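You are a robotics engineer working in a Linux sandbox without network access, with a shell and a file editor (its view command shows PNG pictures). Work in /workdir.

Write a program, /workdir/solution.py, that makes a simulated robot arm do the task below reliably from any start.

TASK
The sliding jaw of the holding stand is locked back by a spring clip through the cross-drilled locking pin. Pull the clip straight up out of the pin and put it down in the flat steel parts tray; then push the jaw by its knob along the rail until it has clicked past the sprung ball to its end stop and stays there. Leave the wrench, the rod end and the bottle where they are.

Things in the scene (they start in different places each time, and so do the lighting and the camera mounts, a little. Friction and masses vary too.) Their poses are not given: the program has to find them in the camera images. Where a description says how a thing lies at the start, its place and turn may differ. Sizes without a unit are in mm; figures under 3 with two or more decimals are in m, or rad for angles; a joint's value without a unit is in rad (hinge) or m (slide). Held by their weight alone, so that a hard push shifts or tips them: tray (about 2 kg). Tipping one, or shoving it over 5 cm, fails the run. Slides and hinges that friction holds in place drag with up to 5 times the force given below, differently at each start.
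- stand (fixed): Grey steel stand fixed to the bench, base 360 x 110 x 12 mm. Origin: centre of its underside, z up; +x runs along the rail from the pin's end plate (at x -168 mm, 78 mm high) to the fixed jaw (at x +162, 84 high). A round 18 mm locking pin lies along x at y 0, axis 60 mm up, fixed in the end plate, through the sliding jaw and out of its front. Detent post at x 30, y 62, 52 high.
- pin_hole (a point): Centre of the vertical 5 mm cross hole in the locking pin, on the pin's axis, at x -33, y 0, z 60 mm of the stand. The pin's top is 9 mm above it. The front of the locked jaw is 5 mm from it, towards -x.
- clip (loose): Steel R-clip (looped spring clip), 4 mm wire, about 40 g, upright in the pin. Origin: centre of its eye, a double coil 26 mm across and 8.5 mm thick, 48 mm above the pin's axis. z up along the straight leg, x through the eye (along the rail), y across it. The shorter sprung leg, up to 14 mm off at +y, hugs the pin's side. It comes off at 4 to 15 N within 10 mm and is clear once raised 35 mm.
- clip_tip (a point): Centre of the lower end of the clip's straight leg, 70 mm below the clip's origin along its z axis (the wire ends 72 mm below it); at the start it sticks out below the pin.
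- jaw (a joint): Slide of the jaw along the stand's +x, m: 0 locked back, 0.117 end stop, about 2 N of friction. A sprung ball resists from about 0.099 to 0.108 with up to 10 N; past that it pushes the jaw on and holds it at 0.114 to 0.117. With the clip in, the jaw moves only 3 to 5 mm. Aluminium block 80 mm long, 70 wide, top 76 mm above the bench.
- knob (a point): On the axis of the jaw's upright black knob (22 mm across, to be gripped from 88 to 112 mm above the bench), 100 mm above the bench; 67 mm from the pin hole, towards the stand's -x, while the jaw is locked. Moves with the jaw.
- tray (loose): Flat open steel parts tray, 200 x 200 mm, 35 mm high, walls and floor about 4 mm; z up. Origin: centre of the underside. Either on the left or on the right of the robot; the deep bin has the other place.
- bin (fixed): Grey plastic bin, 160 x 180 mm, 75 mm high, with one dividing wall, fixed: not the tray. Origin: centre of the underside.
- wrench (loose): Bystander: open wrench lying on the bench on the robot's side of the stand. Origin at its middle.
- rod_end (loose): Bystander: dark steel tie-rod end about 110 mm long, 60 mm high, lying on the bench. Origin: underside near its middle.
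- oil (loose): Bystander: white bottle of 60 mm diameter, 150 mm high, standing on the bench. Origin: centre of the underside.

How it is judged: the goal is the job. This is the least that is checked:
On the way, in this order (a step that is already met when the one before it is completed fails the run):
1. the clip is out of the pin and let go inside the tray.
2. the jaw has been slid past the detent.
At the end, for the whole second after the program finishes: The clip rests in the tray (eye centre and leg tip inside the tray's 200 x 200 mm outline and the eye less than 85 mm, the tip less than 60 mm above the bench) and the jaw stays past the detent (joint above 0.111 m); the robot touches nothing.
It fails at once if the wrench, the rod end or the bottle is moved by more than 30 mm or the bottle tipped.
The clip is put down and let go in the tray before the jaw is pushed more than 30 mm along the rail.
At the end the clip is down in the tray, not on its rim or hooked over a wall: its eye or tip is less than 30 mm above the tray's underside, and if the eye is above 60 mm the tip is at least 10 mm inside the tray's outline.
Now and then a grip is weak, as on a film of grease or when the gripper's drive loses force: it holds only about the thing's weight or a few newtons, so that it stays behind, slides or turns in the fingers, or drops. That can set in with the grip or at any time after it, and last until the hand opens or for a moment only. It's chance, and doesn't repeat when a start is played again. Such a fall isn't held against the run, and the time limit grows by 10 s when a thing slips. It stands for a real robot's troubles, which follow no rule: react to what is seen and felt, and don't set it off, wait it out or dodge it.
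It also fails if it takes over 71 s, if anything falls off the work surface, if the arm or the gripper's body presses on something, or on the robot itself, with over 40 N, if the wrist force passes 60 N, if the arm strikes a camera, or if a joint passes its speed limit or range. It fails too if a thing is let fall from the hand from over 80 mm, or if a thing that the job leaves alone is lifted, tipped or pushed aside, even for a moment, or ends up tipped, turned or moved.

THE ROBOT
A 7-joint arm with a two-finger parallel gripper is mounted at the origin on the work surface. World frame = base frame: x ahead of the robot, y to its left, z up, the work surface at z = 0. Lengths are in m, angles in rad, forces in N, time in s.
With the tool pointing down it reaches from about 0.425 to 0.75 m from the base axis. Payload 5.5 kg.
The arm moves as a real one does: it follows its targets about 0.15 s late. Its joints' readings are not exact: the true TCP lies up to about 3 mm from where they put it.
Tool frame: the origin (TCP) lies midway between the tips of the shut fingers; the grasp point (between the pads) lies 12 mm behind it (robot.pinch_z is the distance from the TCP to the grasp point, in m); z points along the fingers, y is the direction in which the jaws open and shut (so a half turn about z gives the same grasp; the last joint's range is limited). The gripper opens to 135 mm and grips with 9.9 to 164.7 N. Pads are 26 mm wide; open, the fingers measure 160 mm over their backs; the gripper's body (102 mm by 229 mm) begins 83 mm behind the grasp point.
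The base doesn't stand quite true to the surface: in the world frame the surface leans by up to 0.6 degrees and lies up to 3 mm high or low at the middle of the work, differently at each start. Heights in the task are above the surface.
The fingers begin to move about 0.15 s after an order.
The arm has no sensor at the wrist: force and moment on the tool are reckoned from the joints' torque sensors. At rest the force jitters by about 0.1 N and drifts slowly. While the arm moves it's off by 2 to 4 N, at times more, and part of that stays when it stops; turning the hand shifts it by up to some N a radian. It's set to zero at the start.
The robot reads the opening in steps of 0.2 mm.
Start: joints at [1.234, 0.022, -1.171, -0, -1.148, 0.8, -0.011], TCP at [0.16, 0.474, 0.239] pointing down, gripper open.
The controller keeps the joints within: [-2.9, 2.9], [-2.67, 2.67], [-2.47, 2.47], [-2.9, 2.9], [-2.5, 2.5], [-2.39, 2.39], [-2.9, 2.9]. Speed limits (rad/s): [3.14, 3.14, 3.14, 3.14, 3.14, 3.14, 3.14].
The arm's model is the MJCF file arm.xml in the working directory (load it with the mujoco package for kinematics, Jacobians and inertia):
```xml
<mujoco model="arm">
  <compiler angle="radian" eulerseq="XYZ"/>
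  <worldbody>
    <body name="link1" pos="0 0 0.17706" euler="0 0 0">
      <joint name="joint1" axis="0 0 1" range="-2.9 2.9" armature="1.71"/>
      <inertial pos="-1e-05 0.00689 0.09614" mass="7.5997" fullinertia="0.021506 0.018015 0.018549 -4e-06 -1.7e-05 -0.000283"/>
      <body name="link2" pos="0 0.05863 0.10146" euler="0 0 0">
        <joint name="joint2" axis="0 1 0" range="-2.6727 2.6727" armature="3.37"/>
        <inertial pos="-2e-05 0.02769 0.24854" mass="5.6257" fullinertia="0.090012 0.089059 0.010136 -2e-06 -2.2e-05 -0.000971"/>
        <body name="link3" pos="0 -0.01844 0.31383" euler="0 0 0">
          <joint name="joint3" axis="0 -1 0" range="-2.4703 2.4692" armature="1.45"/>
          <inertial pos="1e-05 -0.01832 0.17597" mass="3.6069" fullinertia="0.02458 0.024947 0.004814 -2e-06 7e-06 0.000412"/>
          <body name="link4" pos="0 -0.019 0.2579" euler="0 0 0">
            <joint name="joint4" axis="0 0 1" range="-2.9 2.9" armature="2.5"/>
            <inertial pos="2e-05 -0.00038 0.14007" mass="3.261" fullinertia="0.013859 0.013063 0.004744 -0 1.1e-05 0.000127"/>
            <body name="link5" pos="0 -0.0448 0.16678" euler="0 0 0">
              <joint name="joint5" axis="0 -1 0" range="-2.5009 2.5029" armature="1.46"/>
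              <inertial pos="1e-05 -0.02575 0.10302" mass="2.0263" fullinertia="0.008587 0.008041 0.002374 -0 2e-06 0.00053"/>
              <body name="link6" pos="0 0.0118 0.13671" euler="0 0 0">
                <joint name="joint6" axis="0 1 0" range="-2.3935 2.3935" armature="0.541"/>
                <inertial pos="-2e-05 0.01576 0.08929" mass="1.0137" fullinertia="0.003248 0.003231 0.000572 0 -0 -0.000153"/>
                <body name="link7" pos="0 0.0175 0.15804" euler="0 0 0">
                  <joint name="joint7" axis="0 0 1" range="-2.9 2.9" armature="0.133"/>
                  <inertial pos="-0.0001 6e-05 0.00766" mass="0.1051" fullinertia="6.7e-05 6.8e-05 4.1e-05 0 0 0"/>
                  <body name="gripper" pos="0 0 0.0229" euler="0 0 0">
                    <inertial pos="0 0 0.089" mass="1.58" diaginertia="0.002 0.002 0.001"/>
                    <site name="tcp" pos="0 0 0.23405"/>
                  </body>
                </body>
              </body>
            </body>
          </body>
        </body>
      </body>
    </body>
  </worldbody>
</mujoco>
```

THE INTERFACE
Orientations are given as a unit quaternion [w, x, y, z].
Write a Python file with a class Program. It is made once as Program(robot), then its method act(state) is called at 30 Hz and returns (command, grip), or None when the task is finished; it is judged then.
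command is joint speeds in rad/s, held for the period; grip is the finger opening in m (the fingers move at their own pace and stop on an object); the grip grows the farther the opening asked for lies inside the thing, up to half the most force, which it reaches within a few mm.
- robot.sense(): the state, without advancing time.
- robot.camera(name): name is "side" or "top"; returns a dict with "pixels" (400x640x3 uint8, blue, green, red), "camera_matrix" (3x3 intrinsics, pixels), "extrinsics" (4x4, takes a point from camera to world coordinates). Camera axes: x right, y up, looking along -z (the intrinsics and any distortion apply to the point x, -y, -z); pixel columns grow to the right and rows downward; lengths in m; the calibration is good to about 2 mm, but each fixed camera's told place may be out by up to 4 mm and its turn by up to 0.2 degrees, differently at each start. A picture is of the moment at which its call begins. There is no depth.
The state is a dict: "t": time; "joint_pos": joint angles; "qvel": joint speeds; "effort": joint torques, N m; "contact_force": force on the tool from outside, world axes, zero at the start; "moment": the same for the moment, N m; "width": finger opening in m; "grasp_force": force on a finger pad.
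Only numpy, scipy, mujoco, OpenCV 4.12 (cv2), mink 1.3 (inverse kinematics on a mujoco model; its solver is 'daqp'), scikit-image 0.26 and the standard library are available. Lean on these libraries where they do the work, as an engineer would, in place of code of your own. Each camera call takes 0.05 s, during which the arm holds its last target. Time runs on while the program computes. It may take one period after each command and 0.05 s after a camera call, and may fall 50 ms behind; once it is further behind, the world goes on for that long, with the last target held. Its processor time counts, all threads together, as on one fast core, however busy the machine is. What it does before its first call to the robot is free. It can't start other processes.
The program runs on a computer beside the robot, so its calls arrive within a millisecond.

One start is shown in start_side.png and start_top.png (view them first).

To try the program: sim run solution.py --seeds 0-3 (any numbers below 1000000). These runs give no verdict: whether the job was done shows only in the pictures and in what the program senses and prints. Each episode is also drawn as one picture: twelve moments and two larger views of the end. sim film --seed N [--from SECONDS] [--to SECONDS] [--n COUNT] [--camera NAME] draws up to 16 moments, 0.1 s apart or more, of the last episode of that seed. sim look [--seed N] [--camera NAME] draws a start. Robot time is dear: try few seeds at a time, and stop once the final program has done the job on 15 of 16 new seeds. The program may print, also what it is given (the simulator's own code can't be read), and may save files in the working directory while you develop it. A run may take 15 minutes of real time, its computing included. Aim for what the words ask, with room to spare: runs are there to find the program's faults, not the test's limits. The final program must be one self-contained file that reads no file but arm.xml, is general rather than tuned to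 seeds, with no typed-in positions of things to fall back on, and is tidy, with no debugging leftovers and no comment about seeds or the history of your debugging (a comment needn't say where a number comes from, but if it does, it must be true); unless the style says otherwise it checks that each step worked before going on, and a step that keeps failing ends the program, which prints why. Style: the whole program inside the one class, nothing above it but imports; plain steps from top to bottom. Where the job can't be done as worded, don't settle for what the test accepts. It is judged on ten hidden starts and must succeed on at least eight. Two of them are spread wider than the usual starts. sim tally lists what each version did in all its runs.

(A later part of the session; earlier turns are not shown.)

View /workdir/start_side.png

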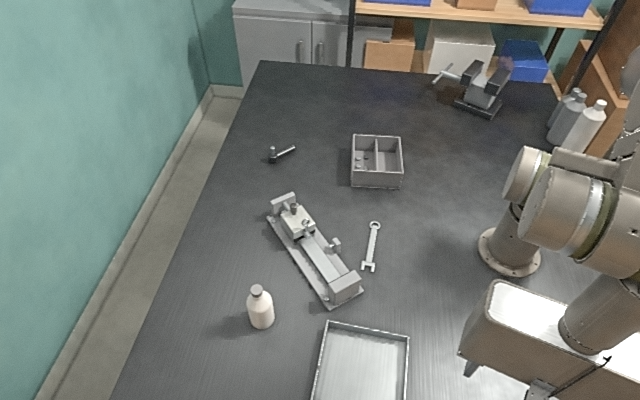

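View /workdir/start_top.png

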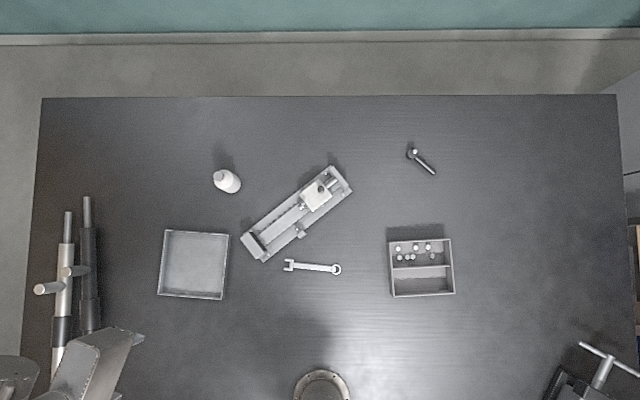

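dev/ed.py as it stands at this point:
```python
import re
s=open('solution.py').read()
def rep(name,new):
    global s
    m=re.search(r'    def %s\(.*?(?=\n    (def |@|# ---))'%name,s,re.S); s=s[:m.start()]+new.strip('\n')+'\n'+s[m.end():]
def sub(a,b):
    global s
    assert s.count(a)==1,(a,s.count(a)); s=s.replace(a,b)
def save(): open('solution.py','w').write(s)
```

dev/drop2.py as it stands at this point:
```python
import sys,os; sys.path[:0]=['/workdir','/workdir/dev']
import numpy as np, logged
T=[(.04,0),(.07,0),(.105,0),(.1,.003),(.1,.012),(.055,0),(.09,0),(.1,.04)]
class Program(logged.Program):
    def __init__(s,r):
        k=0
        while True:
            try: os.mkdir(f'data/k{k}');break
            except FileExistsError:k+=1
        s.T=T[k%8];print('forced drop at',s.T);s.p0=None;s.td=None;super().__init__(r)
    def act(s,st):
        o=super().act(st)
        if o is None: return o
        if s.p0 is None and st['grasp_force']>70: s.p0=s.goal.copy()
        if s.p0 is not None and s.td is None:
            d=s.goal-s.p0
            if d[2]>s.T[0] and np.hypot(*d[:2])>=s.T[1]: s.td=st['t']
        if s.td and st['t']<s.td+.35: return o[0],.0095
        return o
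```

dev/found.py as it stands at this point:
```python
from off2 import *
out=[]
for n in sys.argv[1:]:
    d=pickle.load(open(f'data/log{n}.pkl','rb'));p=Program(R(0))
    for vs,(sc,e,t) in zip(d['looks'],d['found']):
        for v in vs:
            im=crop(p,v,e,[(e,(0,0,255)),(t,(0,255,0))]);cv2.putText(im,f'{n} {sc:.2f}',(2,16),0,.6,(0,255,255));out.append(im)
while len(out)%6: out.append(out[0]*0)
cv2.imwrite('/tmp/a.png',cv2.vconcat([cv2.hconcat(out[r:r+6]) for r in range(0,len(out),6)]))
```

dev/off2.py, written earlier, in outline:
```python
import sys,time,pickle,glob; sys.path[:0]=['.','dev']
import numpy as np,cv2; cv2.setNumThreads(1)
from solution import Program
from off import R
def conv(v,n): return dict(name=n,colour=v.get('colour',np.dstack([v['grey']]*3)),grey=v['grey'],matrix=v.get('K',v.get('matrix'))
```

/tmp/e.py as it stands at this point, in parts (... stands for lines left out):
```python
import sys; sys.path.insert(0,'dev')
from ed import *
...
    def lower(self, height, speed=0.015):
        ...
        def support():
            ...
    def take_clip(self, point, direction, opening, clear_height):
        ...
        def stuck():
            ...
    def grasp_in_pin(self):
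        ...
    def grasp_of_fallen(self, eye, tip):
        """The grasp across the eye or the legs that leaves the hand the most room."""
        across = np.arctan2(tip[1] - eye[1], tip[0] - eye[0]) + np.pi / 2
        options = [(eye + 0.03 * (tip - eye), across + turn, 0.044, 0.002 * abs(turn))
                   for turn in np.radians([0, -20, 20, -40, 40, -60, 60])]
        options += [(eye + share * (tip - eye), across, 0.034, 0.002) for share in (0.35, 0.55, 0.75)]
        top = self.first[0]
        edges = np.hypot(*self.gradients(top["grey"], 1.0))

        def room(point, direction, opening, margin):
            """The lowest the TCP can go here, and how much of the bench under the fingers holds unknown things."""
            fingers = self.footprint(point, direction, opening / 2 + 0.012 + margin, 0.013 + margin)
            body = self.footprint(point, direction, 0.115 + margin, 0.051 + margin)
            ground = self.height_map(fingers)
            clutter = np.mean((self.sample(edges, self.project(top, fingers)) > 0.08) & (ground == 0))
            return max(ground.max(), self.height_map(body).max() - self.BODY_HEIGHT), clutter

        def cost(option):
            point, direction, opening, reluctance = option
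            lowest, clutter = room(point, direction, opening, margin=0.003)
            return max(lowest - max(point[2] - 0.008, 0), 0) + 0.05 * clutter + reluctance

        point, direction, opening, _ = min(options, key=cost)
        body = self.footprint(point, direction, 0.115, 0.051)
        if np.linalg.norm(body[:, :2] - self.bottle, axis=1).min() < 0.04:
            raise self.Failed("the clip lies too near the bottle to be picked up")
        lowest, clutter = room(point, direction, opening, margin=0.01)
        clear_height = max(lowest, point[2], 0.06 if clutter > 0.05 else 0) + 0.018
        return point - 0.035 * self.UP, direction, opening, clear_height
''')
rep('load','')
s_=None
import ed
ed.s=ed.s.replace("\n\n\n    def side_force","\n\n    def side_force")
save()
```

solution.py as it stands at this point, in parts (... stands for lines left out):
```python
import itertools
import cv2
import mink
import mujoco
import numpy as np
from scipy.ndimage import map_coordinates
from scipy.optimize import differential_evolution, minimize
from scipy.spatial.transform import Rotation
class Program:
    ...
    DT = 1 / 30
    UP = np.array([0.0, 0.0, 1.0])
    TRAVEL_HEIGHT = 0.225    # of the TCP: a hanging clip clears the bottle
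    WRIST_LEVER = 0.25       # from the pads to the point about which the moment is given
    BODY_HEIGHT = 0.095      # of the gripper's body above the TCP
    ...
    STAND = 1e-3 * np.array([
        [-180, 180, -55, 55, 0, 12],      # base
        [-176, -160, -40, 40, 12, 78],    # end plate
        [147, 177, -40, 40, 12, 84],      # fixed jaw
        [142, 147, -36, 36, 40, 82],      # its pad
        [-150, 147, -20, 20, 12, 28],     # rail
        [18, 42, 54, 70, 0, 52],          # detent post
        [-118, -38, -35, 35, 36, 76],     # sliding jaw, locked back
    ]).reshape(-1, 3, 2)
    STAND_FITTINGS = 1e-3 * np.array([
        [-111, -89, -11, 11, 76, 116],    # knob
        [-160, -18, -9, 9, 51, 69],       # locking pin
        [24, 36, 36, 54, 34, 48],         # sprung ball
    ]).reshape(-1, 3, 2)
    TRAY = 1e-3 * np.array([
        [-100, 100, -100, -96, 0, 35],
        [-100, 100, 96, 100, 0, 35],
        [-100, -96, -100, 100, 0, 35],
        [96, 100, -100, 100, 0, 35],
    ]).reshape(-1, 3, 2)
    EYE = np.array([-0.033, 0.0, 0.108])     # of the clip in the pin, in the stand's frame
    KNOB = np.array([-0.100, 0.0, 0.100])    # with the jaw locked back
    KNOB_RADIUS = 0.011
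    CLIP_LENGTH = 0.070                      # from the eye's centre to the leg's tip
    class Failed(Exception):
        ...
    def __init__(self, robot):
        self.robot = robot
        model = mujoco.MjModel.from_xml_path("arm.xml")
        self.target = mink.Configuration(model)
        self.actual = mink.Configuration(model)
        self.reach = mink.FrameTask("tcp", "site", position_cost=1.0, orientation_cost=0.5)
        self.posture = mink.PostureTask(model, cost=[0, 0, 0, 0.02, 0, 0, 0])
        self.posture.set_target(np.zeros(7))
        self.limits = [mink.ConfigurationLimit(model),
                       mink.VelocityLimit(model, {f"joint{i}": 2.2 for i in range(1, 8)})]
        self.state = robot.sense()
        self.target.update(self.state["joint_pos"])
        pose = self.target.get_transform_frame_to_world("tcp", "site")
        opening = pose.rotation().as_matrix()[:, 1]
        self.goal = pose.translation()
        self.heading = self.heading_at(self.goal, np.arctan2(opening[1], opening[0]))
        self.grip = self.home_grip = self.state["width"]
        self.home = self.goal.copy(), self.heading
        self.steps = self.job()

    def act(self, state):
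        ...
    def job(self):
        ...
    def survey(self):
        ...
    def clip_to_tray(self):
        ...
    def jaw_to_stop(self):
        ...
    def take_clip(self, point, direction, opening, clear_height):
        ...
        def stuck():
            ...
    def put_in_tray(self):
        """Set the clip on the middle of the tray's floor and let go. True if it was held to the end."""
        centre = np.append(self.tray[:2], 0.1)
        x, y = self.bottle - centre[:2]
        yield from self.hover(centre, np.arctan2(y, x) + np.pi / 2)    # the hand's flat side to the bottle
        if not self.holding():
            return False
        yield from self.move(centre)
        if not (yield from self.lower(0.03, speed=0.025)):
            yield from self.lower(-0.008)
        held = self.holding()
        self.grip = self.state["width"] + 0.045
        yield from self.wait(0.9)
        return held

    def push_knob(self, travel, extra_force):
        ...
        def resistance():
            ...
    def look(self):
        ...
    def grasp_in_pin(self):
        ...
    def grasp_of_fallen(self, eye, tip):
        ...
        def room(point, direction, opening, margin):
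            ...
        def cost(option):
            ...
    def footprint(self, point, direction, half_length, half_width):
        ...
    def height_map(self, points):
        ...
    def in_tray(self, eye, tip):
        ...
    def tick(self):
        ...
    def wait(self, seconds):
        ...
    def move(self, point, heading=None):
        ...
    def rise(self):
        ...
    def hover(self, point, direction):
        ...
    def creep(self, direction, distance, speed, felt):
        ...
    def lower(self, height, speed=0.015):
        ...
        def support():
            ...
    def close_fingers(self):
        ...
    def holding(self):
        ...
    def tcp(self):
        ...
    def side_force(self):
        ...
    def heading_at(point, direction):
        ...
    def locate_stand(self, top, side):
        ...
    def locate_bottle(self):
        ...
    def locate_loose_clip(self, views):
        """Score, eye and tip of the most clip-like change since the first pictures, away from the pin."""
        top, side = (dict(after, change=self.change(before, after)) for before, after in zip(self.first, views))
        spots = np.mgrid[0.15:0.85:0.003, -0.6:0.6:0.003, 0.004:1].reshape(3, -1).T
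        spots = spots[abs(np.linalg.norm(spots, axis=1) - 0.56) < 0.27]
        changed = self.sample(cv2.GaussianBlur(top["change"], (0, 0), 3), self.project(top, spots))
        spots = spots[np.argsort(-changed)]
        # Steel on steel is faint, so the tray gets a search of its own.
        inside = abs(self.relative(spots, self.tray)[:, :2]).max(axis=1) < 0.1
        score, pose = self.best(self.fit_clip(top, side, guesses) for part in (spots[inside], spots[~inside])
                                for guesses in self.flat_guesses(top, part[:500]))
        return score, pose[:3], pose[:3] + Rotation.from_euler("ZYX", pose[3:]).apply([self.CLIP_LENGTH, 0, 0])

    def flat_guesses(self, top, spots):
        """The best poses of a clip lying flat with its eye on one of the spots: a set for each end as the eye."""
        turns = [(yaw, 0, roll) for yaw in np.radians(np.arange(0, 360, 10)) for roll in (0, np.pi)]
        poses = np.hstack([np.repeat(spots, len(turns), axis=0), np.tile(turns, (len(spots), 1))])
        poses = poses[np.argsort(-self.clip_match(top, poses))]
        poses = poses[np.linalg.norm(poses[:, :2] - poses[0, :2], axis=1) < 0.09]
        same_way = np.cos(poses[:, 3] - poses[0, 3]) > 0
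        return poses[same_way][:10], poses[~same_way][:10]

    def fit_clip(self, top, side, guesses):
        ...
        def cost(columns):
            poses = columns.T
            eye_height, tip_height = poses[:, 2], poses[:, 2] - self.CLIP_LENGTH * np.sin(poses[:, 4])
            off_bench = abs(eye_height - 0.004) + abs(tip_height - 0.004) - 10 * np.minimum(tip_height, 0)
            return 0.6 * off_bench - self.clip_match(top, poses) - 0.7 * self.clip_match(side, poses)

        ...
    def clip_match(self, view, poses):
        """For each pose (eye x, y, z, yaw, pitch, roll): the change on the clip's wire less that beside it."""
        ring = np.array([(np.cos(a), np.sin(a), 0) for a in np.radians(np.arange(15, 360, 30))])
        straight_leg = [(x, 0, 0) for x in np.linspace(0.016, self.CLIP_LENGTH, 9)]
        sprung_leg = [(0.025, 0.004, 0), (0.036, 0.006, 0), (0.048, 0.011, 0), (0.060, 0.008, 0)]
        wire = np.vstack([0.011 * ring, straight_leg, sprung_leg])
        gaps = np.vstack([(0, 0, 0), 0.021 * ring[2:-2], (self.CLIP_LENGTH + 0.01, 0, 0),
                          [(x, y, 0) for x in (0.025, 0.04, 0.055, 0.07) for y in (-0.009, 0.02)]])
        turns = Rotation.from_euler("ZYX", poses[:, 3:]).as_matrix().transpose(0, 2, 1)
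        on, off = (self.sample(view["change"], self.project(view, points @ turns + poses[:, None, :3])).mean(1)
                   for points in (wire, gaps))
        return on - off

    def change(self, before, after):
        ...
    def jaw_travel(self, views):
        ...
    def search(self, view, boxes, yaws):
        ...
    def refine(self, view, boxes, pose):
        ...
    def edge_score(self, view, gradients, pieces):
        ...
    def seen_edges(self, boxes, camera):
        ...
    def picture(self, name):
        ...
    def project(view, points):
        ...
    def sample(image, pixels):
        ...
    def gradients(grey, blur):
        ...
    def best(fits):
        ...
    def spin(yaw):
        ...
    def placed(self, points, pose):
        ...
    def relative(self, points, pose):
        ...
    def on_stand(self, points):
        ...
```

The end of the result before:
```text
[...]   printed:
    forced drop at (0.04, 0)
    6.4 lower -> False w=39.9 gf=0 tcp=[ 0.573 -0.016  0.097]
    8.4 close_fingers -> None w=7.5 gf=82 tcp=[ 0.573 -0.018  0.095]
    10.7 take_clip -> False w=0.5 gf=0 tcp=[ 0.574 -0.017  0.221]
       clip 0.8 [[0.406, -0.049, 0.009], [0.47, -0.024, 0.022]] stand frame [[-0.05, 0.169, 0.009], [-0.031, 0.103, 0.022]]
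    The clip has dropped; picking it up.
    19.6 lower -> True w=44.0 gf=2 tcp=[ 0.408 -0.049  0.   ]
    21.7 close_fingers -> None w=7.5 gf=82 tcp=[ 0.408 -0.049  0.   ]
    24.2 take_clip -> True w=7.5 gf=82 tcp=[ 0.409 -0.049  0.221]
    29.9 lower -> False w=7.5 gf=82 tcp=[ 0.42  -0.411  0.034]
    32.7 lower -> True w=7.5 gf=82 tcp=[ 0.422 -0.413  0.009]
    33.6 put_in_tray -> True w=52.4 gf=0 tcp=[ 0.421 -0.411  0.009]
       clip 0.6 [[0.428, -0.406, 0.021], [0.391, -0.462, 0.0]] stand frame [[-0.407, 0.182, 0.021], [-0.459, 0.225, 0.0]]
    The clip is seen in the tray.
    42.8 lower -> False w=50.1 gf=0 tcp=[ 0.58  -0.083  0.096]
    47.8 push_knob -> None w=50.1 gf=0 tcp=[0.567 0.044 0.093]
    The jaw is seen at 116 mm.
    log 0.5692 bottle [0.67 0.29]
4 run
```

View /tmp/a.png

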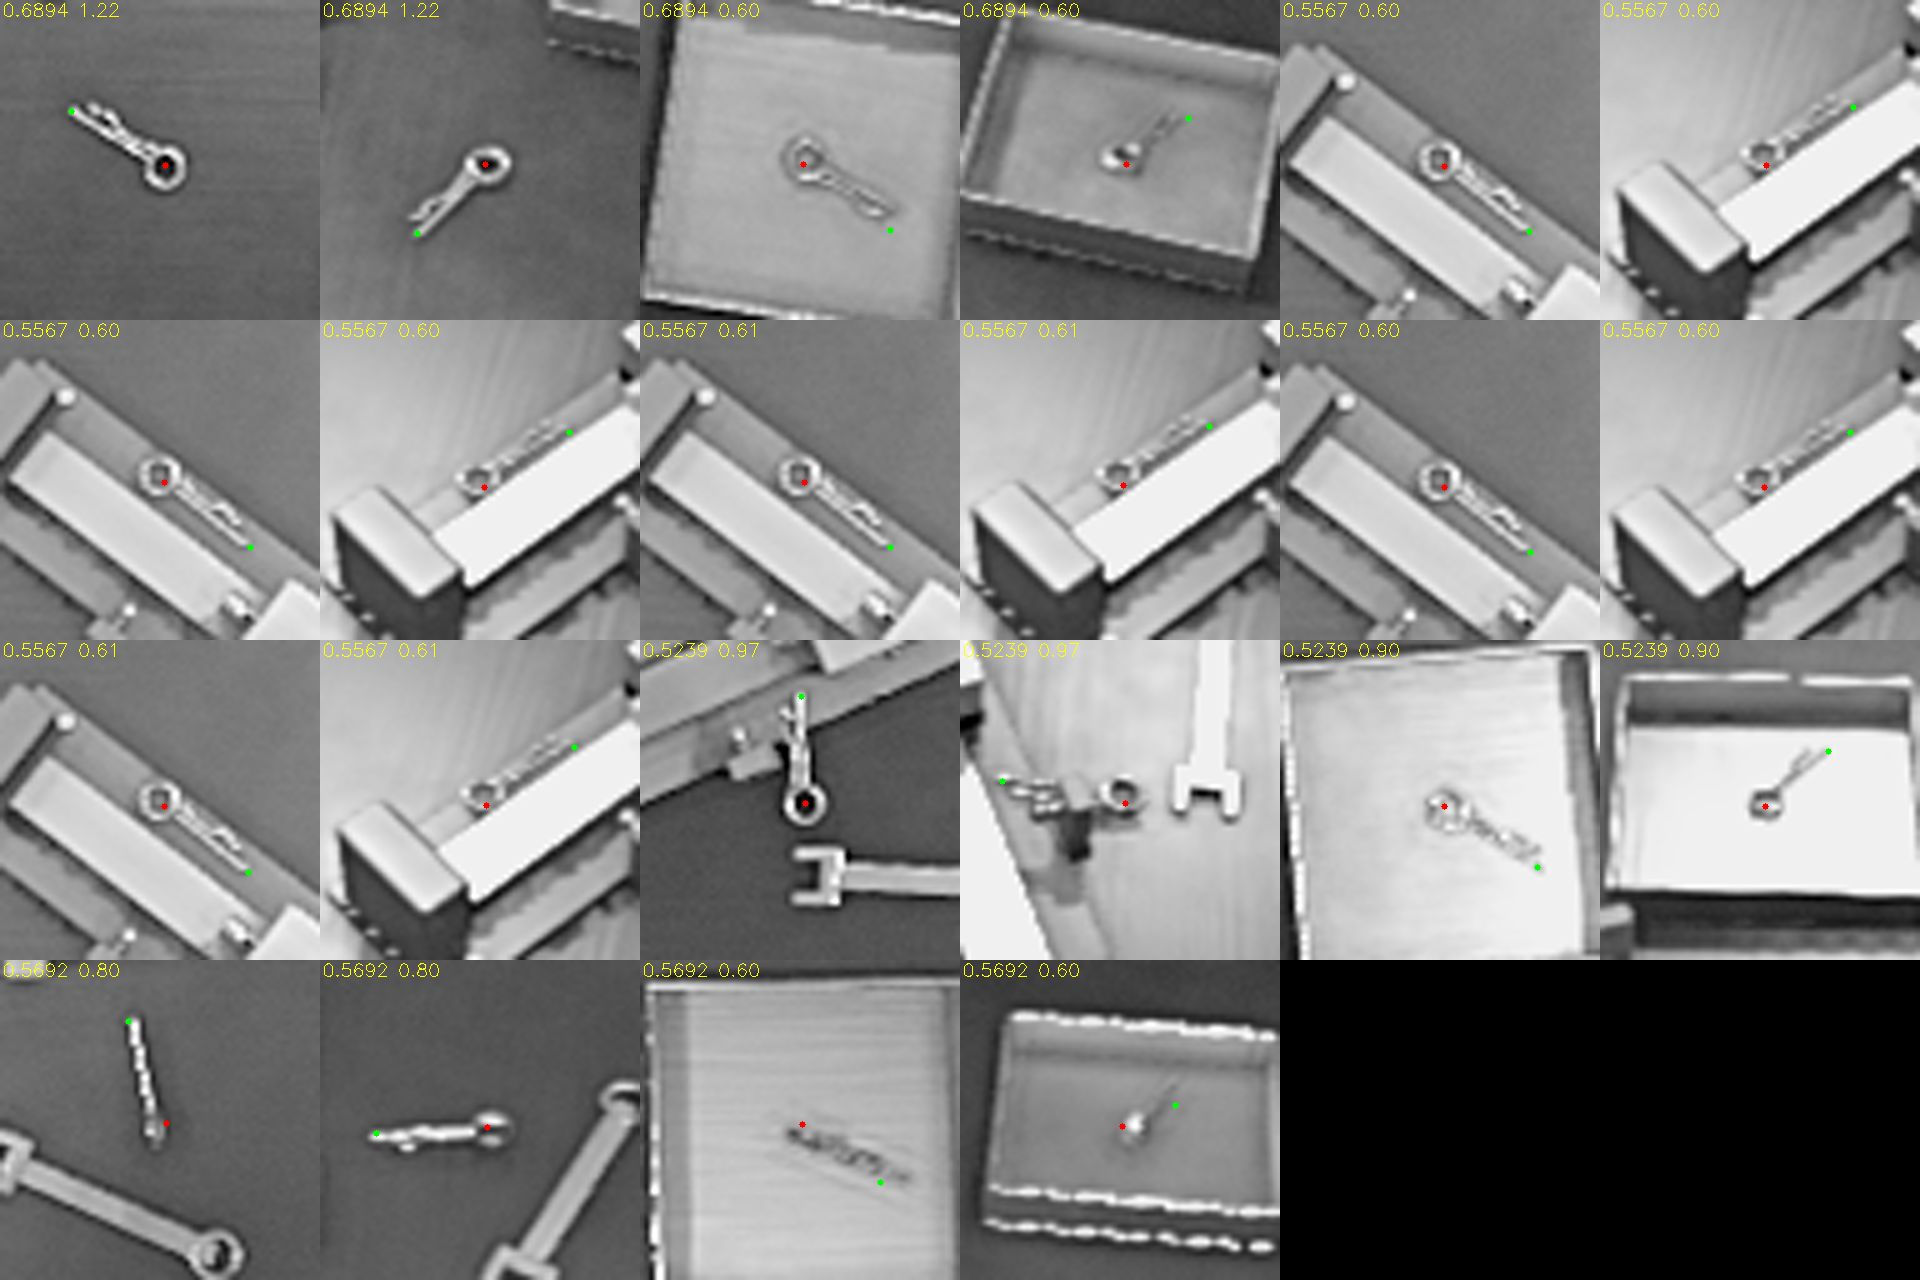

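```bash
cd /workdir; cat > /tmp/e.py <<'E'
import sys; sys.path.insert(0,'dev')
import ed
from ed import *
ed.s=ed.s.replace("\n\n\n    def side_force","\n\n    def side_force")
sub('"""The grasp across the eye or the legs that leaves the hand the most room."""','"""The grasp (across the eye, across the legs or end to end) that leaves the hand the most room."""')
sub('''for share in (0.35, 0.55, 0.75)]
''','''for share in (0.35, 0.55, 0.75)]
        options += [(eye + 0.42 * (tip - eye) + shift * self.spin(across)[:, 0], across + np.pi / 2, 0.105,
                     0.005 + 0.2 * abs(shift)) for shift in (0, -0.005, 0.005)]
''')
sub('''            return max(lowest - max(point[2] - 0.008, 0), 0) + 0.05 * clutter + reluctance

        point, direction, opening, _ = min(options, key=cost)
''','''            repeats = sum(np.linalg.norm((point - p)[:2]) < 0.008 and abs(np.sin(direction - d)) < 0.2
                          for p, d in self.tried)
            return max(lowest - max(point[2] - 0.008, 0), 0) + 0.05 * clutter + 0.01 * repeats + reluctance

        point, direction, opening, _ = min(options, key=cost)
        self.tried.append((point, direction))
''')
sub("        self.steps = self.job()","        self.tried = []\n        self.steps = self.job()")
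sub('< 0.03\n\n    def tcp','< 0.095\n\n    def tcp')
sub('self.grip = self.state["width"] + 0.045','self.grip = min(self.state["width"] + 0.045, 0.12)')
save()
E
python /tmp/e.py; rmdir data/k*; sed -i 's/^T=.*/T=[(.1,.003)]*8/' dev/drop2.py; sim run dev/drop2.py --seeds 15 | grep -v drawn | tee /tmp/o;  rmdir data/k*; sed -i 's/^T=.*/T=[(.035,0),(.055,0),(.08,0),(.1,.001),(.1,.007),(.1,.02),(.045,0),(.1,.07)]/' dev/drop2.py; sim run dev/drop2.py --seeds 19-24 | grep -v drawn | tee -a /tmp/o; python dev/found.py $(awk '$1=="log"{print $2}' /tmp/o)
```

View /tmp/a.png

```text
seed 15: ran (56.57 s, 2.13 s of it while the program computed)
  peaks (forces smoothed over 0.04 s; joint_speed as a share of its limit): {'wrist_N': 22.33, 'joint_speed': 0.54}
  printed:
    forced drop at (0.1, 0.003)
    6.5 lower -> False w=39.9 gf=0 tcp=[ 0.538 -0.035  0.096]
    8.4 close_fingers -> None w=7.3 gf=82 tcp=[ 0.538 -0.035  0.094]
    10.7 take_clip -> True w=7.3 gf=82 tcp=[ 0.538 -0.035  0.22 ]
    12.1 put_in_tray -> False w=0.5 gf=0 tcp=[ 0.352 -0.395  0.225]
       clip 0.85 [[0.655, 0.008, 0.0], [0.649, -0.062, 0.0]] stand frame [[0.072, -0.07, 0.0], [0.012, -0.106, 0.0]]
    The clip has dropped; picking it up.
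    22.3 lower -> True w=34.0 gf=1 tcp=[ 0.651 -0.045 -0.004]
    24.0 close_fingers -> None w=8.0 gf=82 tcp=[ 0.651 -0.045 -0.004]
    26.6 take_clip -> True w=8.0 gf=82 tcp=[ 0.65  -0.045  0.225]
    33.5 lower -> False w=8.0 gf=82 tcp=[ 0.348 -0.401  0.034]
    36.9 lower -> True w=8.0 gf=82 tcp=[ 0.349 -0.401 -0.003]
    37.8 put_in_tray -> True w=52.9 gf=0 tcp=[ 0.349 -0.401 -0.002]
       clip 0.74 [[0.318, -0.436, 0.003], [0.348, -0.373, 0.002]] stand frame [[-0.485, -0.062, 0.003], [-0.417, -0.049, 0.002]]
    The clip is seen in the tray.
    46.9 lower -> False w=50.1 gf=0 tcp=[ 0.498 -0.089  0.095]
    52.0 push_knob -> None w=50.2 gf=4 tcp=[0.575 0.016 0.092]
    The jaw is seen at 117 mm.
    log 0.5567 bottle [0.72 0.27]
1 run
seed 19: ran (67.26 s, 2.83 s of it while the program computed)
  peaks (forces smoothed over 0.04 s; joint_speed as a share of its limit): {'wrist_N': 26.04, 'joint_speed': 0.53}
  printed:
    forced drop at (0.08, 0)
    6.5 lower -> False w=39.9 gf=0 tcp=[0.667 0.005 0.097]
    8.8 close_fingers -> None w=7.3 gf=82 tcp=[0.667 0.003 0.094]
    11.1 take_clip -> True w=9.5 gf=0 tcp=[0.664 0.002 0.223]
    12.5 put_in_tray -> False w=0.5 gf=0 tcp=[ 0.394 -0.242  0.226]
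       clip 0.5 [[0.667, 0.063, 0.027], [0.735, 0.046, 0.031]] stand frame [[0.025, 0.009, 0.027], [0.019, -0.061, 0.031]]
    The clip has dropped; picking it up.
    21.2 lower -> True w=34.0 gf=2 tcp=[0.705 0.053 0.029]
    22.9 close_fingers -> None w=1.1 gf=47 tcp=[0.705 0.053 0.03 ]
    23.4 take_clip -> False w=33.9 gf=0 tcp=[0.705 0.053 0.03 ]
       clip 0.5 [[0.671, 0.068, 0.029], [0.731, 0.034, 0.026]] stand frame [[0.03, 0.006, 0.029], [0.006, -0.06, 0.026]]
    The clip has dropped; picking it up.
    35.2 lower -> True w=44.0 gf=1 tcp=[0.673 0.067 0.03 ]
    36.8 close_fingers -> None w=23.6 gf=82 tcp=[0.673 0.067 0.03 ]
    39.2 take_clip -> True w=23.6 gf=82 tcp=[0.671 0.067 0.224]
    44.5 lower -> False w=23.6 gf=82 tcp=[ 0.389 -0.244  0.034]
    47.8 lower -> True w=23.6 gf=83 tcp=[ 0.39  -0.244  0.001]
    48.6 put_in_tray -> True w=68.5 gf=0 tcp=[ 0.39  -0.244  0.001]
       clip 0.97 [[0.392, -0.238, 0.008], [0.346, -0.291, 0.006]] stand frame [[-0.317, 0.232, 0.008], [-0.376, 0.269, 0.006]]
    The clip is seen in the tray.
    57.6 lower -> False w=50.1 gf=0 tcp=[ 0.656 -0.061  0.097]
    62.7 push_knob -> None w=50.1 gf=2 tcp=[0.676 0.066 0.093]
    The jaw is seen at 116 mm.
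    log 0.6717 bottle [0.67 0.29]
seed 20: ran (48.28 s, 2.25 s of it while the program computed)
  peaks (forces smoothed over 0.04 s; joint_speed as a share of its limit): {'wrist_N': 22.7, 'joint_speed': 0.51}
  printed:
    forced drop at (0.035, 0)
    6.4 lower -> False w=39.9 gf=0 tcp=[0.616 0.011 0.097]
    8.8 close_fingers -> None w=7.5 gf=82 tcp=[0.615 0.014 0.093]
    11.1 take_clip -> False w=0.5 gf=0 tcp=[0.616 0.015 0.223]
       clip 0.12 [[0.674, 0.067, 0.004], [0.738, 0.04, 0.0]] stand frame [[0.007, -0.07, 0.004], [-0.036, -0.126, 0.0]]
    The clip is neither in the hand nor lying about; trying the pin again.
    19.4 lower -> False w=39.9 gf=0 tcp=[0.616 0.01  0.097]
    21.5 close_fingers -> None w=7.3 gf=82 tcp=[0.615 0.012 0.094]
    23.7 take_clip -> True w=7.2 gf=82 tcp=[0.616 0.013 0.223]
    29.3 lower -> True w=7.2 gf=82 tcp=[0.335 0.344 0.046]
    30.2 put_in_tray -> True w=52.1 gf=0 tcp=[0.334 0.343 0.047]
       clip 0.72 [[0.267, 0.307, 0.006], [0.328, 0.34, 0.008]] stand frame [[0.342, 0.263, 0.006], [0.358, 0.195, 0.008]]
    The clip is seen in the tray.
    38.1 lower -> False w=50.1 gf=0 tcp=[ 0.633 -0.054  0.096]
    43.7 push_knob -> None w=50.1 gf=0 tcp=[0.599 0.076 0.091]
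    The jaw is seen at 118 mm.
    log 0.6070 bottle [0.7  0.28]
seed 21: ran (52.76 s, 2.23 s of it while the program computed)
  peaks (forces smoothed over 0.04 s; joint_speed as a share of its limit): {'wrist_N': 19.09, 'joint_speed': 0.53}
  printed:
    forced drop at (0.055, 0)
    6.5 lower -> False w=39.9 gf=0 tcp=[ 0.617 -0.007  0.097]
    8.8 close_fingers -> None w=7.5 gf=82 tcp=[ 0.616 -0.009  0.093]
    11.0 take_clip -> True w=9.5 gf=0 tcp=[ 0.617 -0.01   0.223]
    12.4 put_in_tray -> False w=0.5 gf=0 tcp=[0.365 0.26  0.226]
       clip 0.67 [[0.736, 0.043, 0.018], [0.714, -0.023, 0.013]] stand frame [[0.056, -0.094, 0.018], [-0.014, -0.097, 0.013]]
    The clip has dropped; picking it up.
    21.7 lower -> True w=44.0 gf=1 tcp=[ 0.736  0.041 -0.001]
    23.2 close_fingers -> None w=23.4 gf=82 tcp=[ 0.736  0.041 -0.001]
    25.8 take_clip -> True w=23.4 gf=82 tcp=[0.734 0.041 0.225]
    31.3 lower -> False w=23.4 gf=82 tcp=[0.359 0.265 0.034]
    34.1 lower -> True w=23.4 gf=82 tcp=[0.36  0.265 0.006]
    35.0 put_in_tray -> True w=68.3 gf=0 tcp=[0.36  0.265 0.006]
       clip 0.88 [[0.35, 0.266, 0.011], [0.289, 0.232, 0.008]] stand frame [[0.129, 0.345, 0.011], [0.076, 0.391, 0.008]]
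    The clip is seen in the tray.
    43.1 lower -> False w=50.1 gf=0 tcp=[ 0.594 -0.07   0.096]
    48.2 push_knob -> None w=50.1 gf=2 tcp=[0.639 0.051 0.093]
    The jaw is seen at 117 mm.
    log 0.6282 bottle [0.66 0.38]
seed 22: ran (57.15 s, 2.15 s of it while the program computed)
  peaks (forces smoothed over 0.04 s; joint_speed as a share of its limit): {'wrist_N': 21.75, 'joint_speed': 0.54}
  printed:
    forced drop at (0.1, 0.001)
    6.4 lower -> False w=39.9 gf=0 tcp=[0.677 0.001 0.097]
    8.4 close_fingers -> None w=7.5 gf=82 tcp=[0.677 0.001 0.094]
    10.6 take_clip -> True w=7.5 gf=82 tcp=[0.674 0.001 0.223]
    12.2 put_in_tray -> False w=0.5 gf=0 tcp=[ 0.423 -0.454  0.225]
       clip 0.61 [[0.665, -0.077, 0.011], [0.698, -0.016, 0.02]] stand frame [[-0.109, 0.021, 0.011], [-0.053, -0.02, 0.02]]
    The clip has dropped; picking it up.
    23.8 lower -> True w=34.0 gf=1 tcp=[ 0.69  -0.032  0.073]
    25.5 close_fingers -> None w=7.5 gf=81 tcp=[ 0.69  -0.032  0.073]
    27.8 take_clip -> True w=7.5 gf=81 tcp=[ 0.688 -0.032  0.223]
    34.1 lower -> False w=7.5 gf=81 tcp=[ 0.417 -0.458  0.034]
    37.1 lower -> True w=7.5 gf=82 tcp=[ 0.417 -0.458  0.003]
    38.0 put_in_tray -> True w=52.4 gf=0 tcp=[ 0.417 -0.458  0.003]
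       clip 0.76 [[0.434, -0.407, 0.021], [0.413, -0.472, 0.009]] stand frame [[-0.406, 0.292, 0.021], [-0.469, 0.322, 0.009]]
    The clip is seen in the tray.
    47.3 lower -> False w=50.1 gf=0 tcp=[ 0.685 -0.065  0.097]
    52.5 push_knob -> None w=50.1 gf=1 tcp=[0.668 0.064 0.092]
    The jaw is seen at 116 mm.
    log 0.6718 bottle [0.68 0.37]
seed 23: ran (56.14 s, 2.24 s of it while the program computed)
  peaks (forces smoothed over 0.04 s; joint_speed as a share of its limit): {'wrist_N': 24.5, 'joint_speed': 0.54}
  printed:
    forced drop at (0.1, 0.007)
    6.6 lower -> False w=39.9 gf=0 tcp=[ 0.692 -0.022  0.098]
    9.0 close_fingers -> None w=7.5 gf=82 tcp=[ 0.693 -0.02   0.091]
    11.2 take_clip -> True w=7.5 gf=82 tcp=[ 0.692 -0.018  0.219]
    12.8 put_in_tray -> False w=0.5 gf=0 tcp=[ 0.335 -0.349  0.226]
       clip 1.08 [[0.579, -0.083, 0.009], [0.527, -0.13, 0.005]] stand frame [[-0.139, 0.071, 0.009], [-0.205, 0.095, 0.005]]
    The clip has dropped; picking it up.
    22.4 lower -> True w=34.0 gf=0 tcp=[ 0.541 -0.119  0.002]
    24.2 close_fingers -> None w=7.0 gf=80 tcp=[ 0.541 -0.119  0.003]
    26.7 take_clip -> True w=7.0 gf=80 tcp=[ 0.541 -0.119  0.221]
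    32.9 lower -> False w=7.0 gf=80 tcp=[ 0.328 -0.351  0.034]
    35.6 lower -> True w=7.0 gf=80 tcp=[ 0.328 -0.352  0.008]
    36.5 put_in_tray -> True w=51.9 gf=0 tcp=[ 0.328 -0.352  0.008]
       clip 0.55 [[0.311, -0.402, 0.019], [0.334, -0.336, 0.01]] stand frame [[-0.545, 0.161, 0.019], [-0.476, 0.171, 0.01]]
    The clip is seen in the tray.
    45.8 lower -> False w=50.1 gf=0 tcp=[ 0.661 -0.081  0.097]
    51.5 push_knob -> None w=50.1 gf=0 tcp=[0.723 0.037 0.091]
    The jaw is seen at 116 mm.
    log 0.7064 bottle [0.62 0.36]
seed 24: ran (51.38 s, 2.04 s of it while the program computed)
  peaks (forces smoothed over 0.04 s; joint_speed as a share of its limit): {'wrist_N': 19.75, 'joint_speed': 0.43}
  printed:
    forced drop at (0.1, 0.02)
    6.4 lower -> False w=39.9 gf=0 tcp=[ 0.678 -0.078  0.099]
    8.6 close_fingers -> None w=7.5 gf=82 tcp=[ 0.678 -0.08   0.094]
    10.9 take_clip -> True w=7.5 gf=82 tcp=[ 0.676 -0.08   0.223]
    12.4 put_in_tray -> False w=0.5 gf=0 tcp=[0.357 0.26  0.226]
       clip 1.33 [[0.514, 0.061, 0.009], [0.584, 0.06, 0.006]] stand frame [[0.125, 0.144, 0.009], [0.115, 0.075, 0.006]]
    The clip has dropped; picking it up.
    20.7 lower -> True w=44.0 gf=0 tcp=[0.517 0.061 0.001]
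    22.2 close_fingers -> None w=23.4 gf=82 tcp=[0.517 0.061 0.001]
    24.7 take_clip -> True w=23.4 gf=82 tcp=[0.518 0.061 0.221]
    29.7 lower -> False w=23.4 gf=82 tcp=[0.35  0.263 0.034]
    32.6 lower -> True w=23.4 gf=82 tcp=[0.351 0.263 0.006]
    33.5 put_in_tray -> True w=68.3 gf=0 tcp=[0.351 0.263 0.007]
       clip 0.79 [[0.346, 0.265, 0.001], [0.414, 0.283, 0.005]] stand frame [[0.348, 0.286, 0.001], [0.357, 0.217, 0.005]]
    The clip is seen in the tray.
    41.7 lower -> False w=50.1 gf=0 tcp=[ 0.686 -0.144  0.097]
    46.7 push_knob -> None w=50.1 gf=1 tcp=[ 0.67  -0.018  0.093]
    The jaw is seen at 116 mm.
    log 0.6730 bottle [0.66 0.37]
6 run
```

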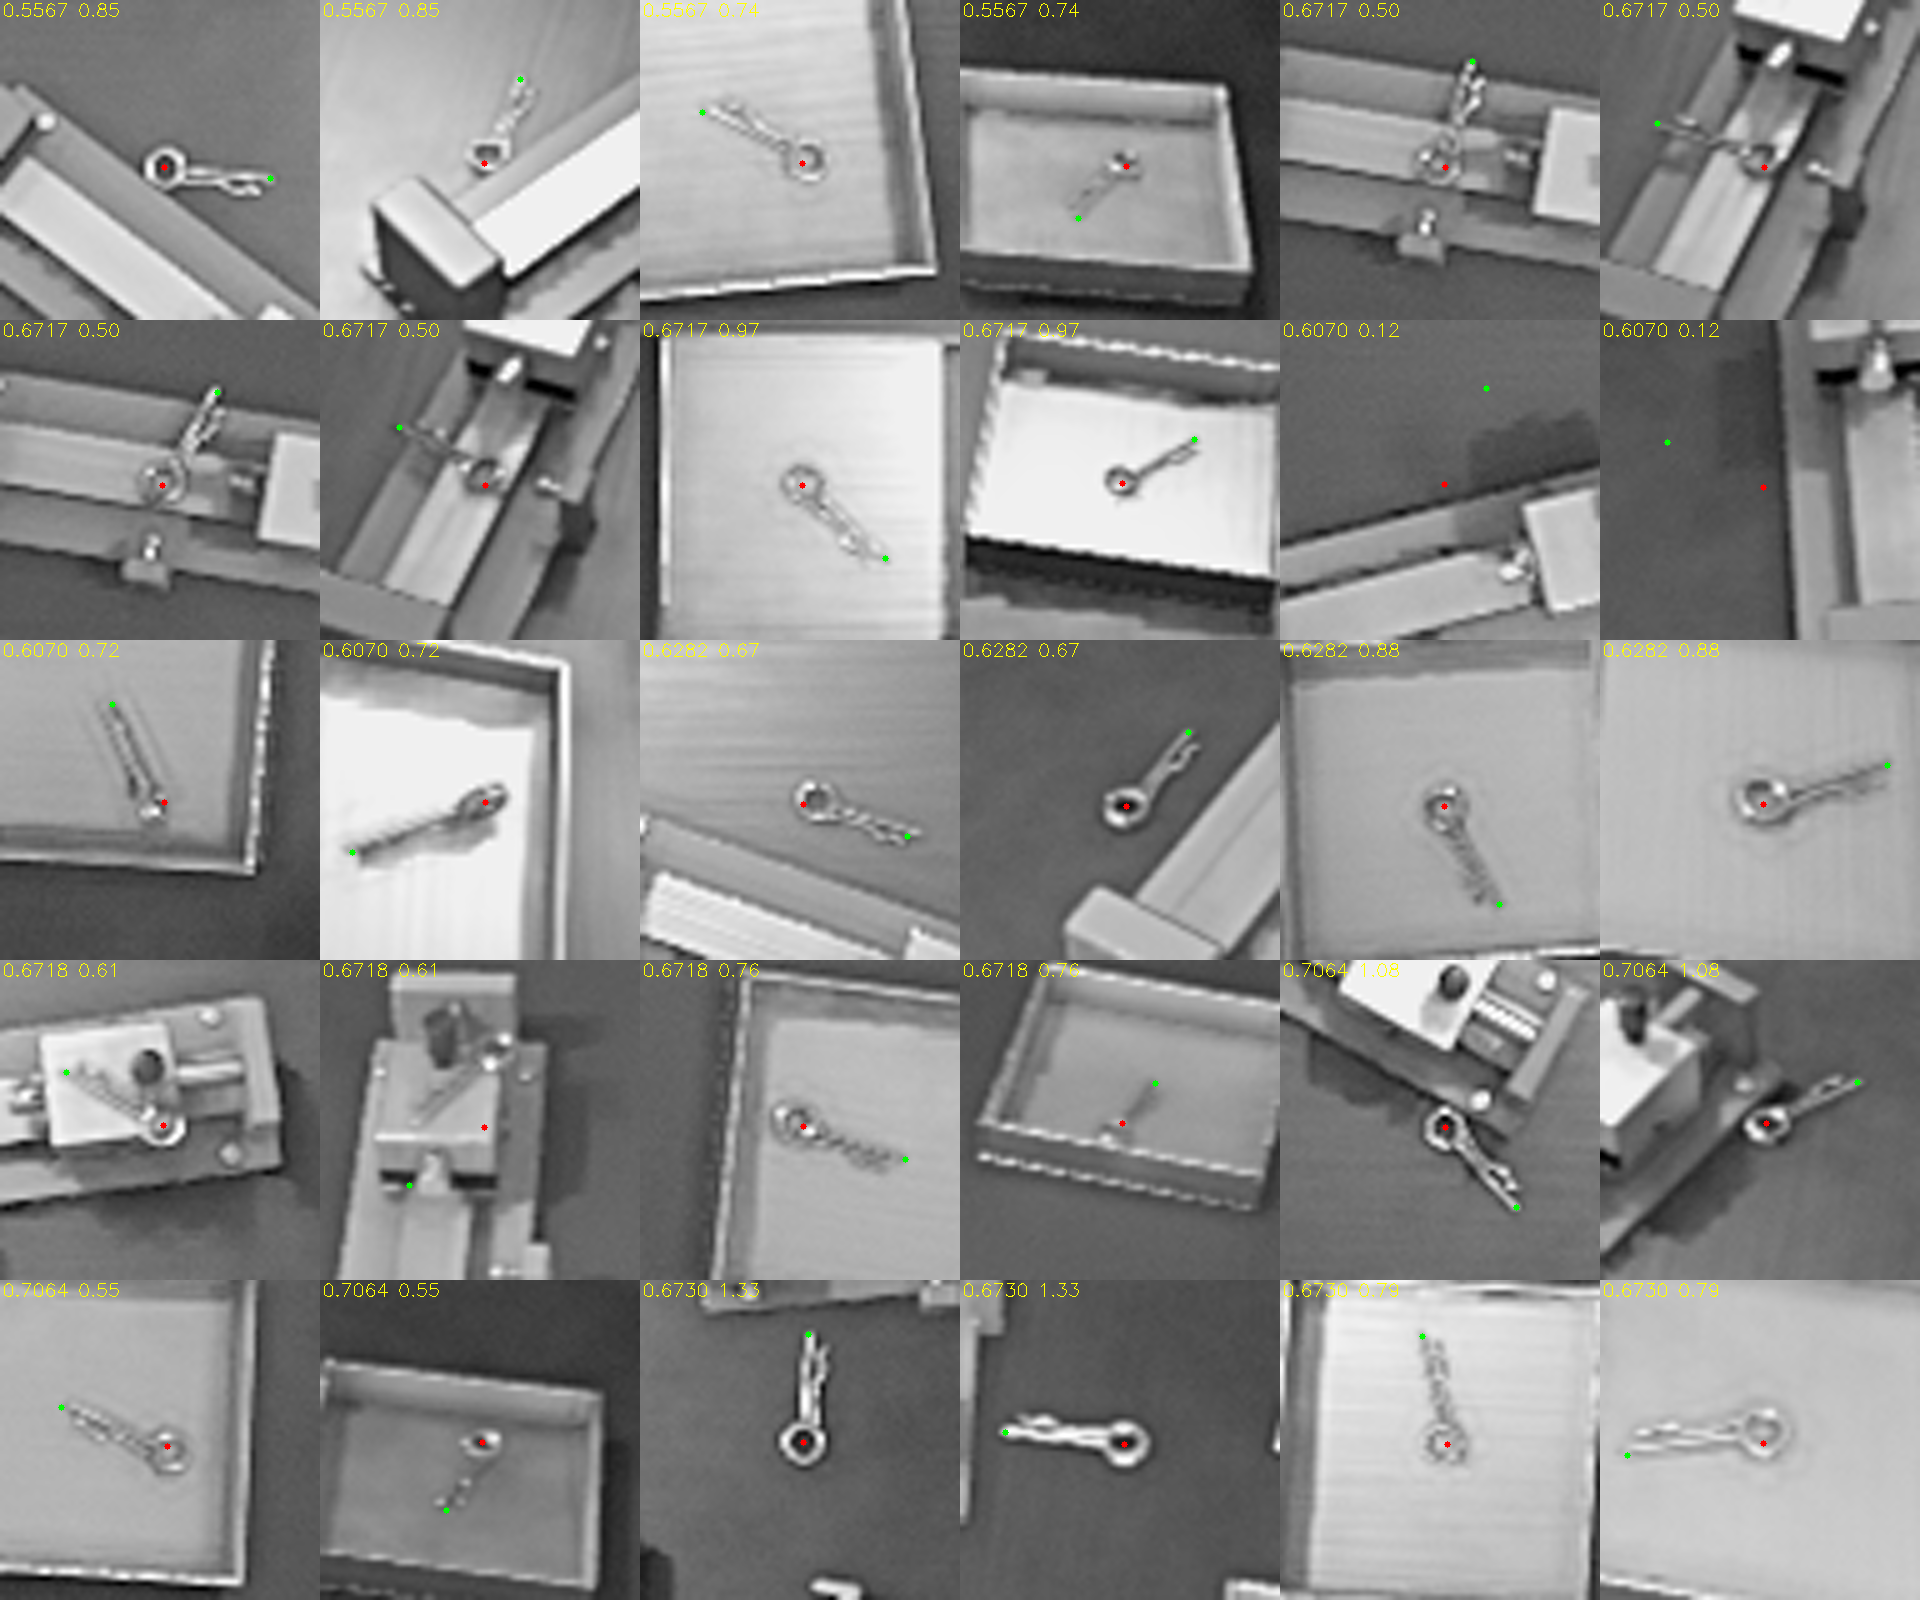

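```bash
cd /workdir; cat > /tmp/e.py <<'E'
import sys; sys.path.insert(0,'dev')
from ed import *
sub('''            eye_height, tip_height = poses[:, 2], poses[:, 2] - self.CLIP_LENGTH * np.sin(poses[:, 4])
            off_bench = abs(eye_height - 0.004) + abs(tip_height - 0.004) - 10 * np.minimum(tip_height, 0)
            return 0.6 * off_bench - self.clip_match(top, poses) - 0.7 * self.clip_match(side, poses)
''','''            gaps = np.array([end[:, 2] - 0.004 - self.height_map(end) for end in self.clip_ends(poses)])
            unlikely = np.maximum(0.6 * gaps, -2.5 * gaps).sum(axis=0)    # afloat, or sunk in what it lies on
            return unlikely - self.clip_match(top, poses) - 0.7 * self.clip_match(side, poses)
''')
sub('''        return score, pose[:3], pose[:3] + Rotation.from_euler("ZYX", pose[3:]).apply([self.CLIP_LENGTH, 0, 0])
''','''        return score, *self.clip_ends(pose)

    def clip_ends(self, pose):
        """Eye and tip for a pose: the eye's x, y and z, then yaw, pitch and roll with the legs along x."""
        eye = pose[..., :3]
        return eye, eye + Rotation.from_euler("ZYX", pose[..., 3:]).apply([self.CLIP_LENGTH, 0, 0])
''')
sub("For each pose (eye x, y, z, yaw, pitch, roll): the change","For each pose, the change")
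sub("        return poses[same_way][:10], poses[~same_way][:10]","        return [guesses[:10] for guesses in (poses[same_way], poses[~same_way]) if len(guesses)]")
save()
E
python /tmp/e.py; cat > dev/re.py <<'E'
from off2 import *
for f in sorted(glob.glob('data/log*')):
    d=pickle.load(open(f,'rb'))
    if 'found' not in d: continue
    p=Program(R(0));p.first=d['first'];p.stand=d['stand'];p.stand_height=d['sh'];p.tray=d['tray'];p.bottle=d['bottle']
    for vs,(sc,e,t) in zip(d['looks'],d['found']):
        s2,e2,t2=p.locate_loose_clip(vs);print(f[8:14],round(sc,2),round(s2,2),(e2*1e3).round(),((e2-e)*1e3).round(),((t2-t)*1e3).round(),p.in_tray(e,t),p.in_tray(e2,t2))
for i in range(24):
    p=Program(R(i));p.survey();top=p.first[0]
    s,_=p.refine(top,p.STAND,p.stand);fl=max(p.refine(top,p.STAND,p.stand+[d*np.cos(p.stand[2]),d*np.sin(p.stand[2]),np.pi])[0] for d in(-.02,0,.02))
    t,_=p.refine(top,p.TRAY,p.tray);g=top['grey'].copy();u=p.project(top,np.append(p.tray[:2],0)).astype(int)
    m=np.zeros(g.shape,np.uint8);cv2.circle(m,tuple(u.tolist()),55,1,-1);g=np.where(m,cv2.GaussianBlur(g,(0,0),20),g)
    print(i,np.round([s,fl,t,p.search(dict(top,grey=g),p.TRAY,np.radians(np.arange(0,90,4)))[0]],2))
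E
mv dev/re.py dev/recheck.py; OMP_NUM_THREADS=1 python dev/recheck.py
rmdir data/k*; sed 's/^T=.*/T=[(.1,.02)]*8/' dev/drop2.py > dev/drop3.py; cat >> dev/drop3.py <<'E'
    def grasp_of_fallen(s,e,t):
        if not s.tried:
            a=np.arctan2(t[1]-e[1],t[0]-e[0])+np.pi/2
            s.tried=[(e+k*(t-e),a+x) for k in(.03,.35,.55,.75) for x in np.radians([0,20,-20,40,-40,60,-60])]*3
        return super().grasp_of_fallen(e,t)
E
sim run dev/drop3.py --seeds 25-26
```

```text
0.5239 0.97 0.98 [427.  79.   3.] [ 0. -0.  1.] [0. 0. 1.] False False
0.5239 0.9 0.9 [ 482. -230.   13.] [-0.  0.  0.] [ 0. -0. -1.] True True
0.5567 0.85 0.84 [655.   8.   1.] [ 0. -0.  1.] [-1.  0.  4.] False False
0.5567 0.74 0.74 [ 318. -435.    4.] [0. 1. 1.] [0. 1. 1.] True True
0.5692 0.8 0.84 [461. -29.   4.] [55. 20. -5.] [-71. -20.   9.] False False
0.5692 0.6 0.58 [ 411. -409.   18.] [-17.  -2.  -3.] [  0. -13.  10.] True True
0.6070 0.12 0.12 [673.  67.   4.] [-0.  0.  0.] [-0. -0.  4.] False False
0.6070 0.72 0.72 [267. 307.   6.] [-0. -0.  0.] [-0.  0. -0.] True True
0.6282 0.67 0.67 [736.  43.  18.] [ 0.  0. -0.] [-0.  0.  0.] False False
0.6282 0.88 0.88 [350. 266.  11.] [-0.  0.  0.] [ 0. -0. -0.] True True
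0.6717 0.5 0.5 [667.  63.  27.] [-0. -0.  1.] [ 0.  0. -1.] False False
0.6717 0.5 0.51 [701.  44.   8.] [ 31. -24. -21.] [-79.  53.  11.] False False
0.6717 0.97 0.97 [ 392. -239.    7.] [-0. -0. -0.] [-0. -0.  0.] True True
0.6718 0.61 0.7 [652. -75.  87.] [-13.   2.  76.] [-14.   3.  77.] False False
0.6718 0.76 0.76 [ 434. -407.   20.] [ 0. -0. -0.] [-0. -0. -0.] True True
0.6730 1.33 1.33 [514.  61.   9.] [ 0. -0.  0.] [0. 0. 0.] False False
0.6730 0.79 0.79 [347. 265.   1.] [0. 0. 0.] [ 0.  0. -0.] True True
0.6800 0.15 0.15 [756. -62.   6.] [-1.  1.  1.] [-1.  1.  2.] False False
0.6800 0.5 0.53 [ 506. -369.   11.] [  2.  -4. -16.] [-12.   0.  -7.] True True
0.6894 1.22 1.22 [489. -99.   9.] [-0.  0.  0.] [ 0. -0. -0.] False False
0.6894 0.6 0.61 [ 345. -298.    5.] [ 0. -0. -1.] [11. -7.  1.] True True
0.7064 1.08 1.08 [578. -83.   9.] [-0. -0. -0.] [ 0. -0. -0.] False False
0.7064 0.55 0.57 [ 298. -408.   15.] [-13.  -7.  -4.] [ -8. -30.  53.] True True
0 [0.62 0.43 0.48 0.34]
1 [0.68 0.48 0.68 0.33]
2 [0.67 0.49 0.54 0.44]
3 [0.65 0.48 0.61 0.4 ]
4 [0.65 0.44 0.58 0.43]
5 [0.59 0.43 0.53 0.38]
6 [0.63 0.44 0.54 0.35]
7 [0.66 0.49 0.54 0.38]
8 [0.63 0.44 0.62 0.39]
9 [0.63 0.48 0.62 0.36]
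10 [0.65 0.47 0.57 0.4 ]
11 [0.65 0.47 0.54 0.31]
12 [0.63 0.46 0.5  0.39]
13 [0.65 0.46 0.54 0.31]
14 [0.65 0.48 0.6  0.39]
15 [0.61 0.46 0.58 0.36]
16 [0.63 0.46 0.52 0.4 ]
17 [0.6  0.42 0.55 0.36]
18 [0.64 0.46 0.62 0.29]
19 [0.63 0.45 0.6  0.34]
20 [0.64 0.48 0.48 0.37]
21 [0.6  0.44 0.54 0.34]
22 [0.64 0.48 0.53 0.37]
23 [0.63 0.48 0.51 0.4 ]
seed 25: ran (55.15 s, 2.42 s of it while the program computed)
  peaks (forces smoothed over 0.04 s; joint_speed as a share of its limit): {'wrist_N': 33.95, 'joint_speed': 0.51}
  printed:
    forced drop at (0.1, 0.02)
    6.6 lower -> False w=39.9 gf=0 tcp=[ 0.611 -0.178  0.097]
    8.6 close_fingers -> None w=7.5 gf=82 tcp=[ 0.611 -0.178  0.095]
    10.8 take_clip -> True w=7.5 gf=82 tcp=[ 0.611 -0.178  0.223]
    12.6 put_in_tray -> False w=0.5 gf=0 tcp=[0.338 0.361 0.225]
       clip 0.73 [[0.684, 0.074, 0.02], [0.692, 0.142, 0.004]] stand frame [[0.218, 0.078, 0.02], [0.278, 0.109, 0.004]]
    The clip has dropped; picking it up.
    21.4 lower -> True w=105.0 gf=3 tcp=[ 0.688  0.103 -0.002]
    25.4 close_fingers -> None w=22.9 gf=84 tcp=[0.692 0.104 0.002]
    28.0 take_clip -> True w=22.8 gf=83 tcp=[0.687 0.107 0.225]
    33.3 lower -> False w=22.8 gf=83 tcp=[0.333 0.365 0.034]
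    36.0 lower -> True w=22.8 gf=84 tcp=[0.335 0.366 0.009]
    36.9 put_in_tray -> True w=67.7 gf=7 tcp=[0.334 0.366 0.009]
       clip 0.74 [[0.331, 0.39, 0.01], [0.322, 0.46, 0.004]] stand frame [[0.286, 0.547, 0.01], [0.338, 0.593, 0.004]]
    The clip is seen in the tray.
    45.0 lower -> False w=50.1 gf=0 tcp=[ 0.574 -0.233  0.096]
    50.4 push_knob -> None w=50.1 gf=2 tcp=[ 0.648 -0.123  0.093]
    The jaw is seen at 117 mm.
    log 0.6289 bottle [0.71 0.34]
seed 26: ran (57.48 s, 2.31 s of it while the program computed)
  peaks (forces smoothed over 0.04 s; joint_speed as a share of its limit): {'wrist_N': 42.8, 'joint_speed': 0.53}
  printed:
    forced drop at (0.1, 0.02)
    6.4 lower -> False w=39.9 gf=0 tcp=[0.655 0.045 0.096]
    8.7 close_fingers -> None w=7.5 gf=82 tcp=[0.655 0.043 0.093]
    10.9 take_clip -> True w=7.5 gf=82 tcp=[0.655 0.042 0.223]
    12.7 put_in_tray -> False w=0.5 gf=0 tcp=[ 0.337 -0.323  0.226]
       clip 1.06 [[0.543, -0.147, 0.013], [0.57, -0.083, 0.011]] stand frame [[-0.156, 0.185, 0.013], [-0.11, 0.133, 0.011]]
    The clip has dropped; picking it up.
    22.8 lower -> True w=105.0 gf=0 tcp=[ 0.555 -0.12  -0.003]
    27.1 close_fingers -> None w=23.1 gf=86 tcp=[ 0.558 -0.115  0.001]
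    29.7 take_clip -> True w=22.9 gf=83 tcp=[ 0.559 -0.112  0.222]
    34.8 lower -> False w=22.9 gf=83 tcp=[ 0.333 -0.323  0.034]
    37.7 lower -> True w=22.9 gf=84 tcp=[ 0.334 -0.324  0.007]
    38.6 put_in_tray -> True w=67.9 gf=8 tcp=[ 0.333 -0.325  0.007]
       clip 0.72 [[0.349, -0.33, 0.01], [0.417, -0.346, 0.004]] stand frame [[-0.234, 0.44, 0.01], [-0.278, 0.386, 0.004]]
    The clip is seen in the tray.
    47.8 lower -> False w=50.1 gf=0 tcp=[ 0.685 -0.015  0.097]
    53.0 push_knob -> None w=50.1 gf=0 tcp=[0.628 0.1   0.092]
    The jaw is seen at 116 mm.
    log 0.6397 bottle [0.66 0.35]
seed 25 drawn, picture: /workdir/pics/film_59_25.png
seed 26 drawn, picture: /workdir/pics/film_59_26.png
2 run
```

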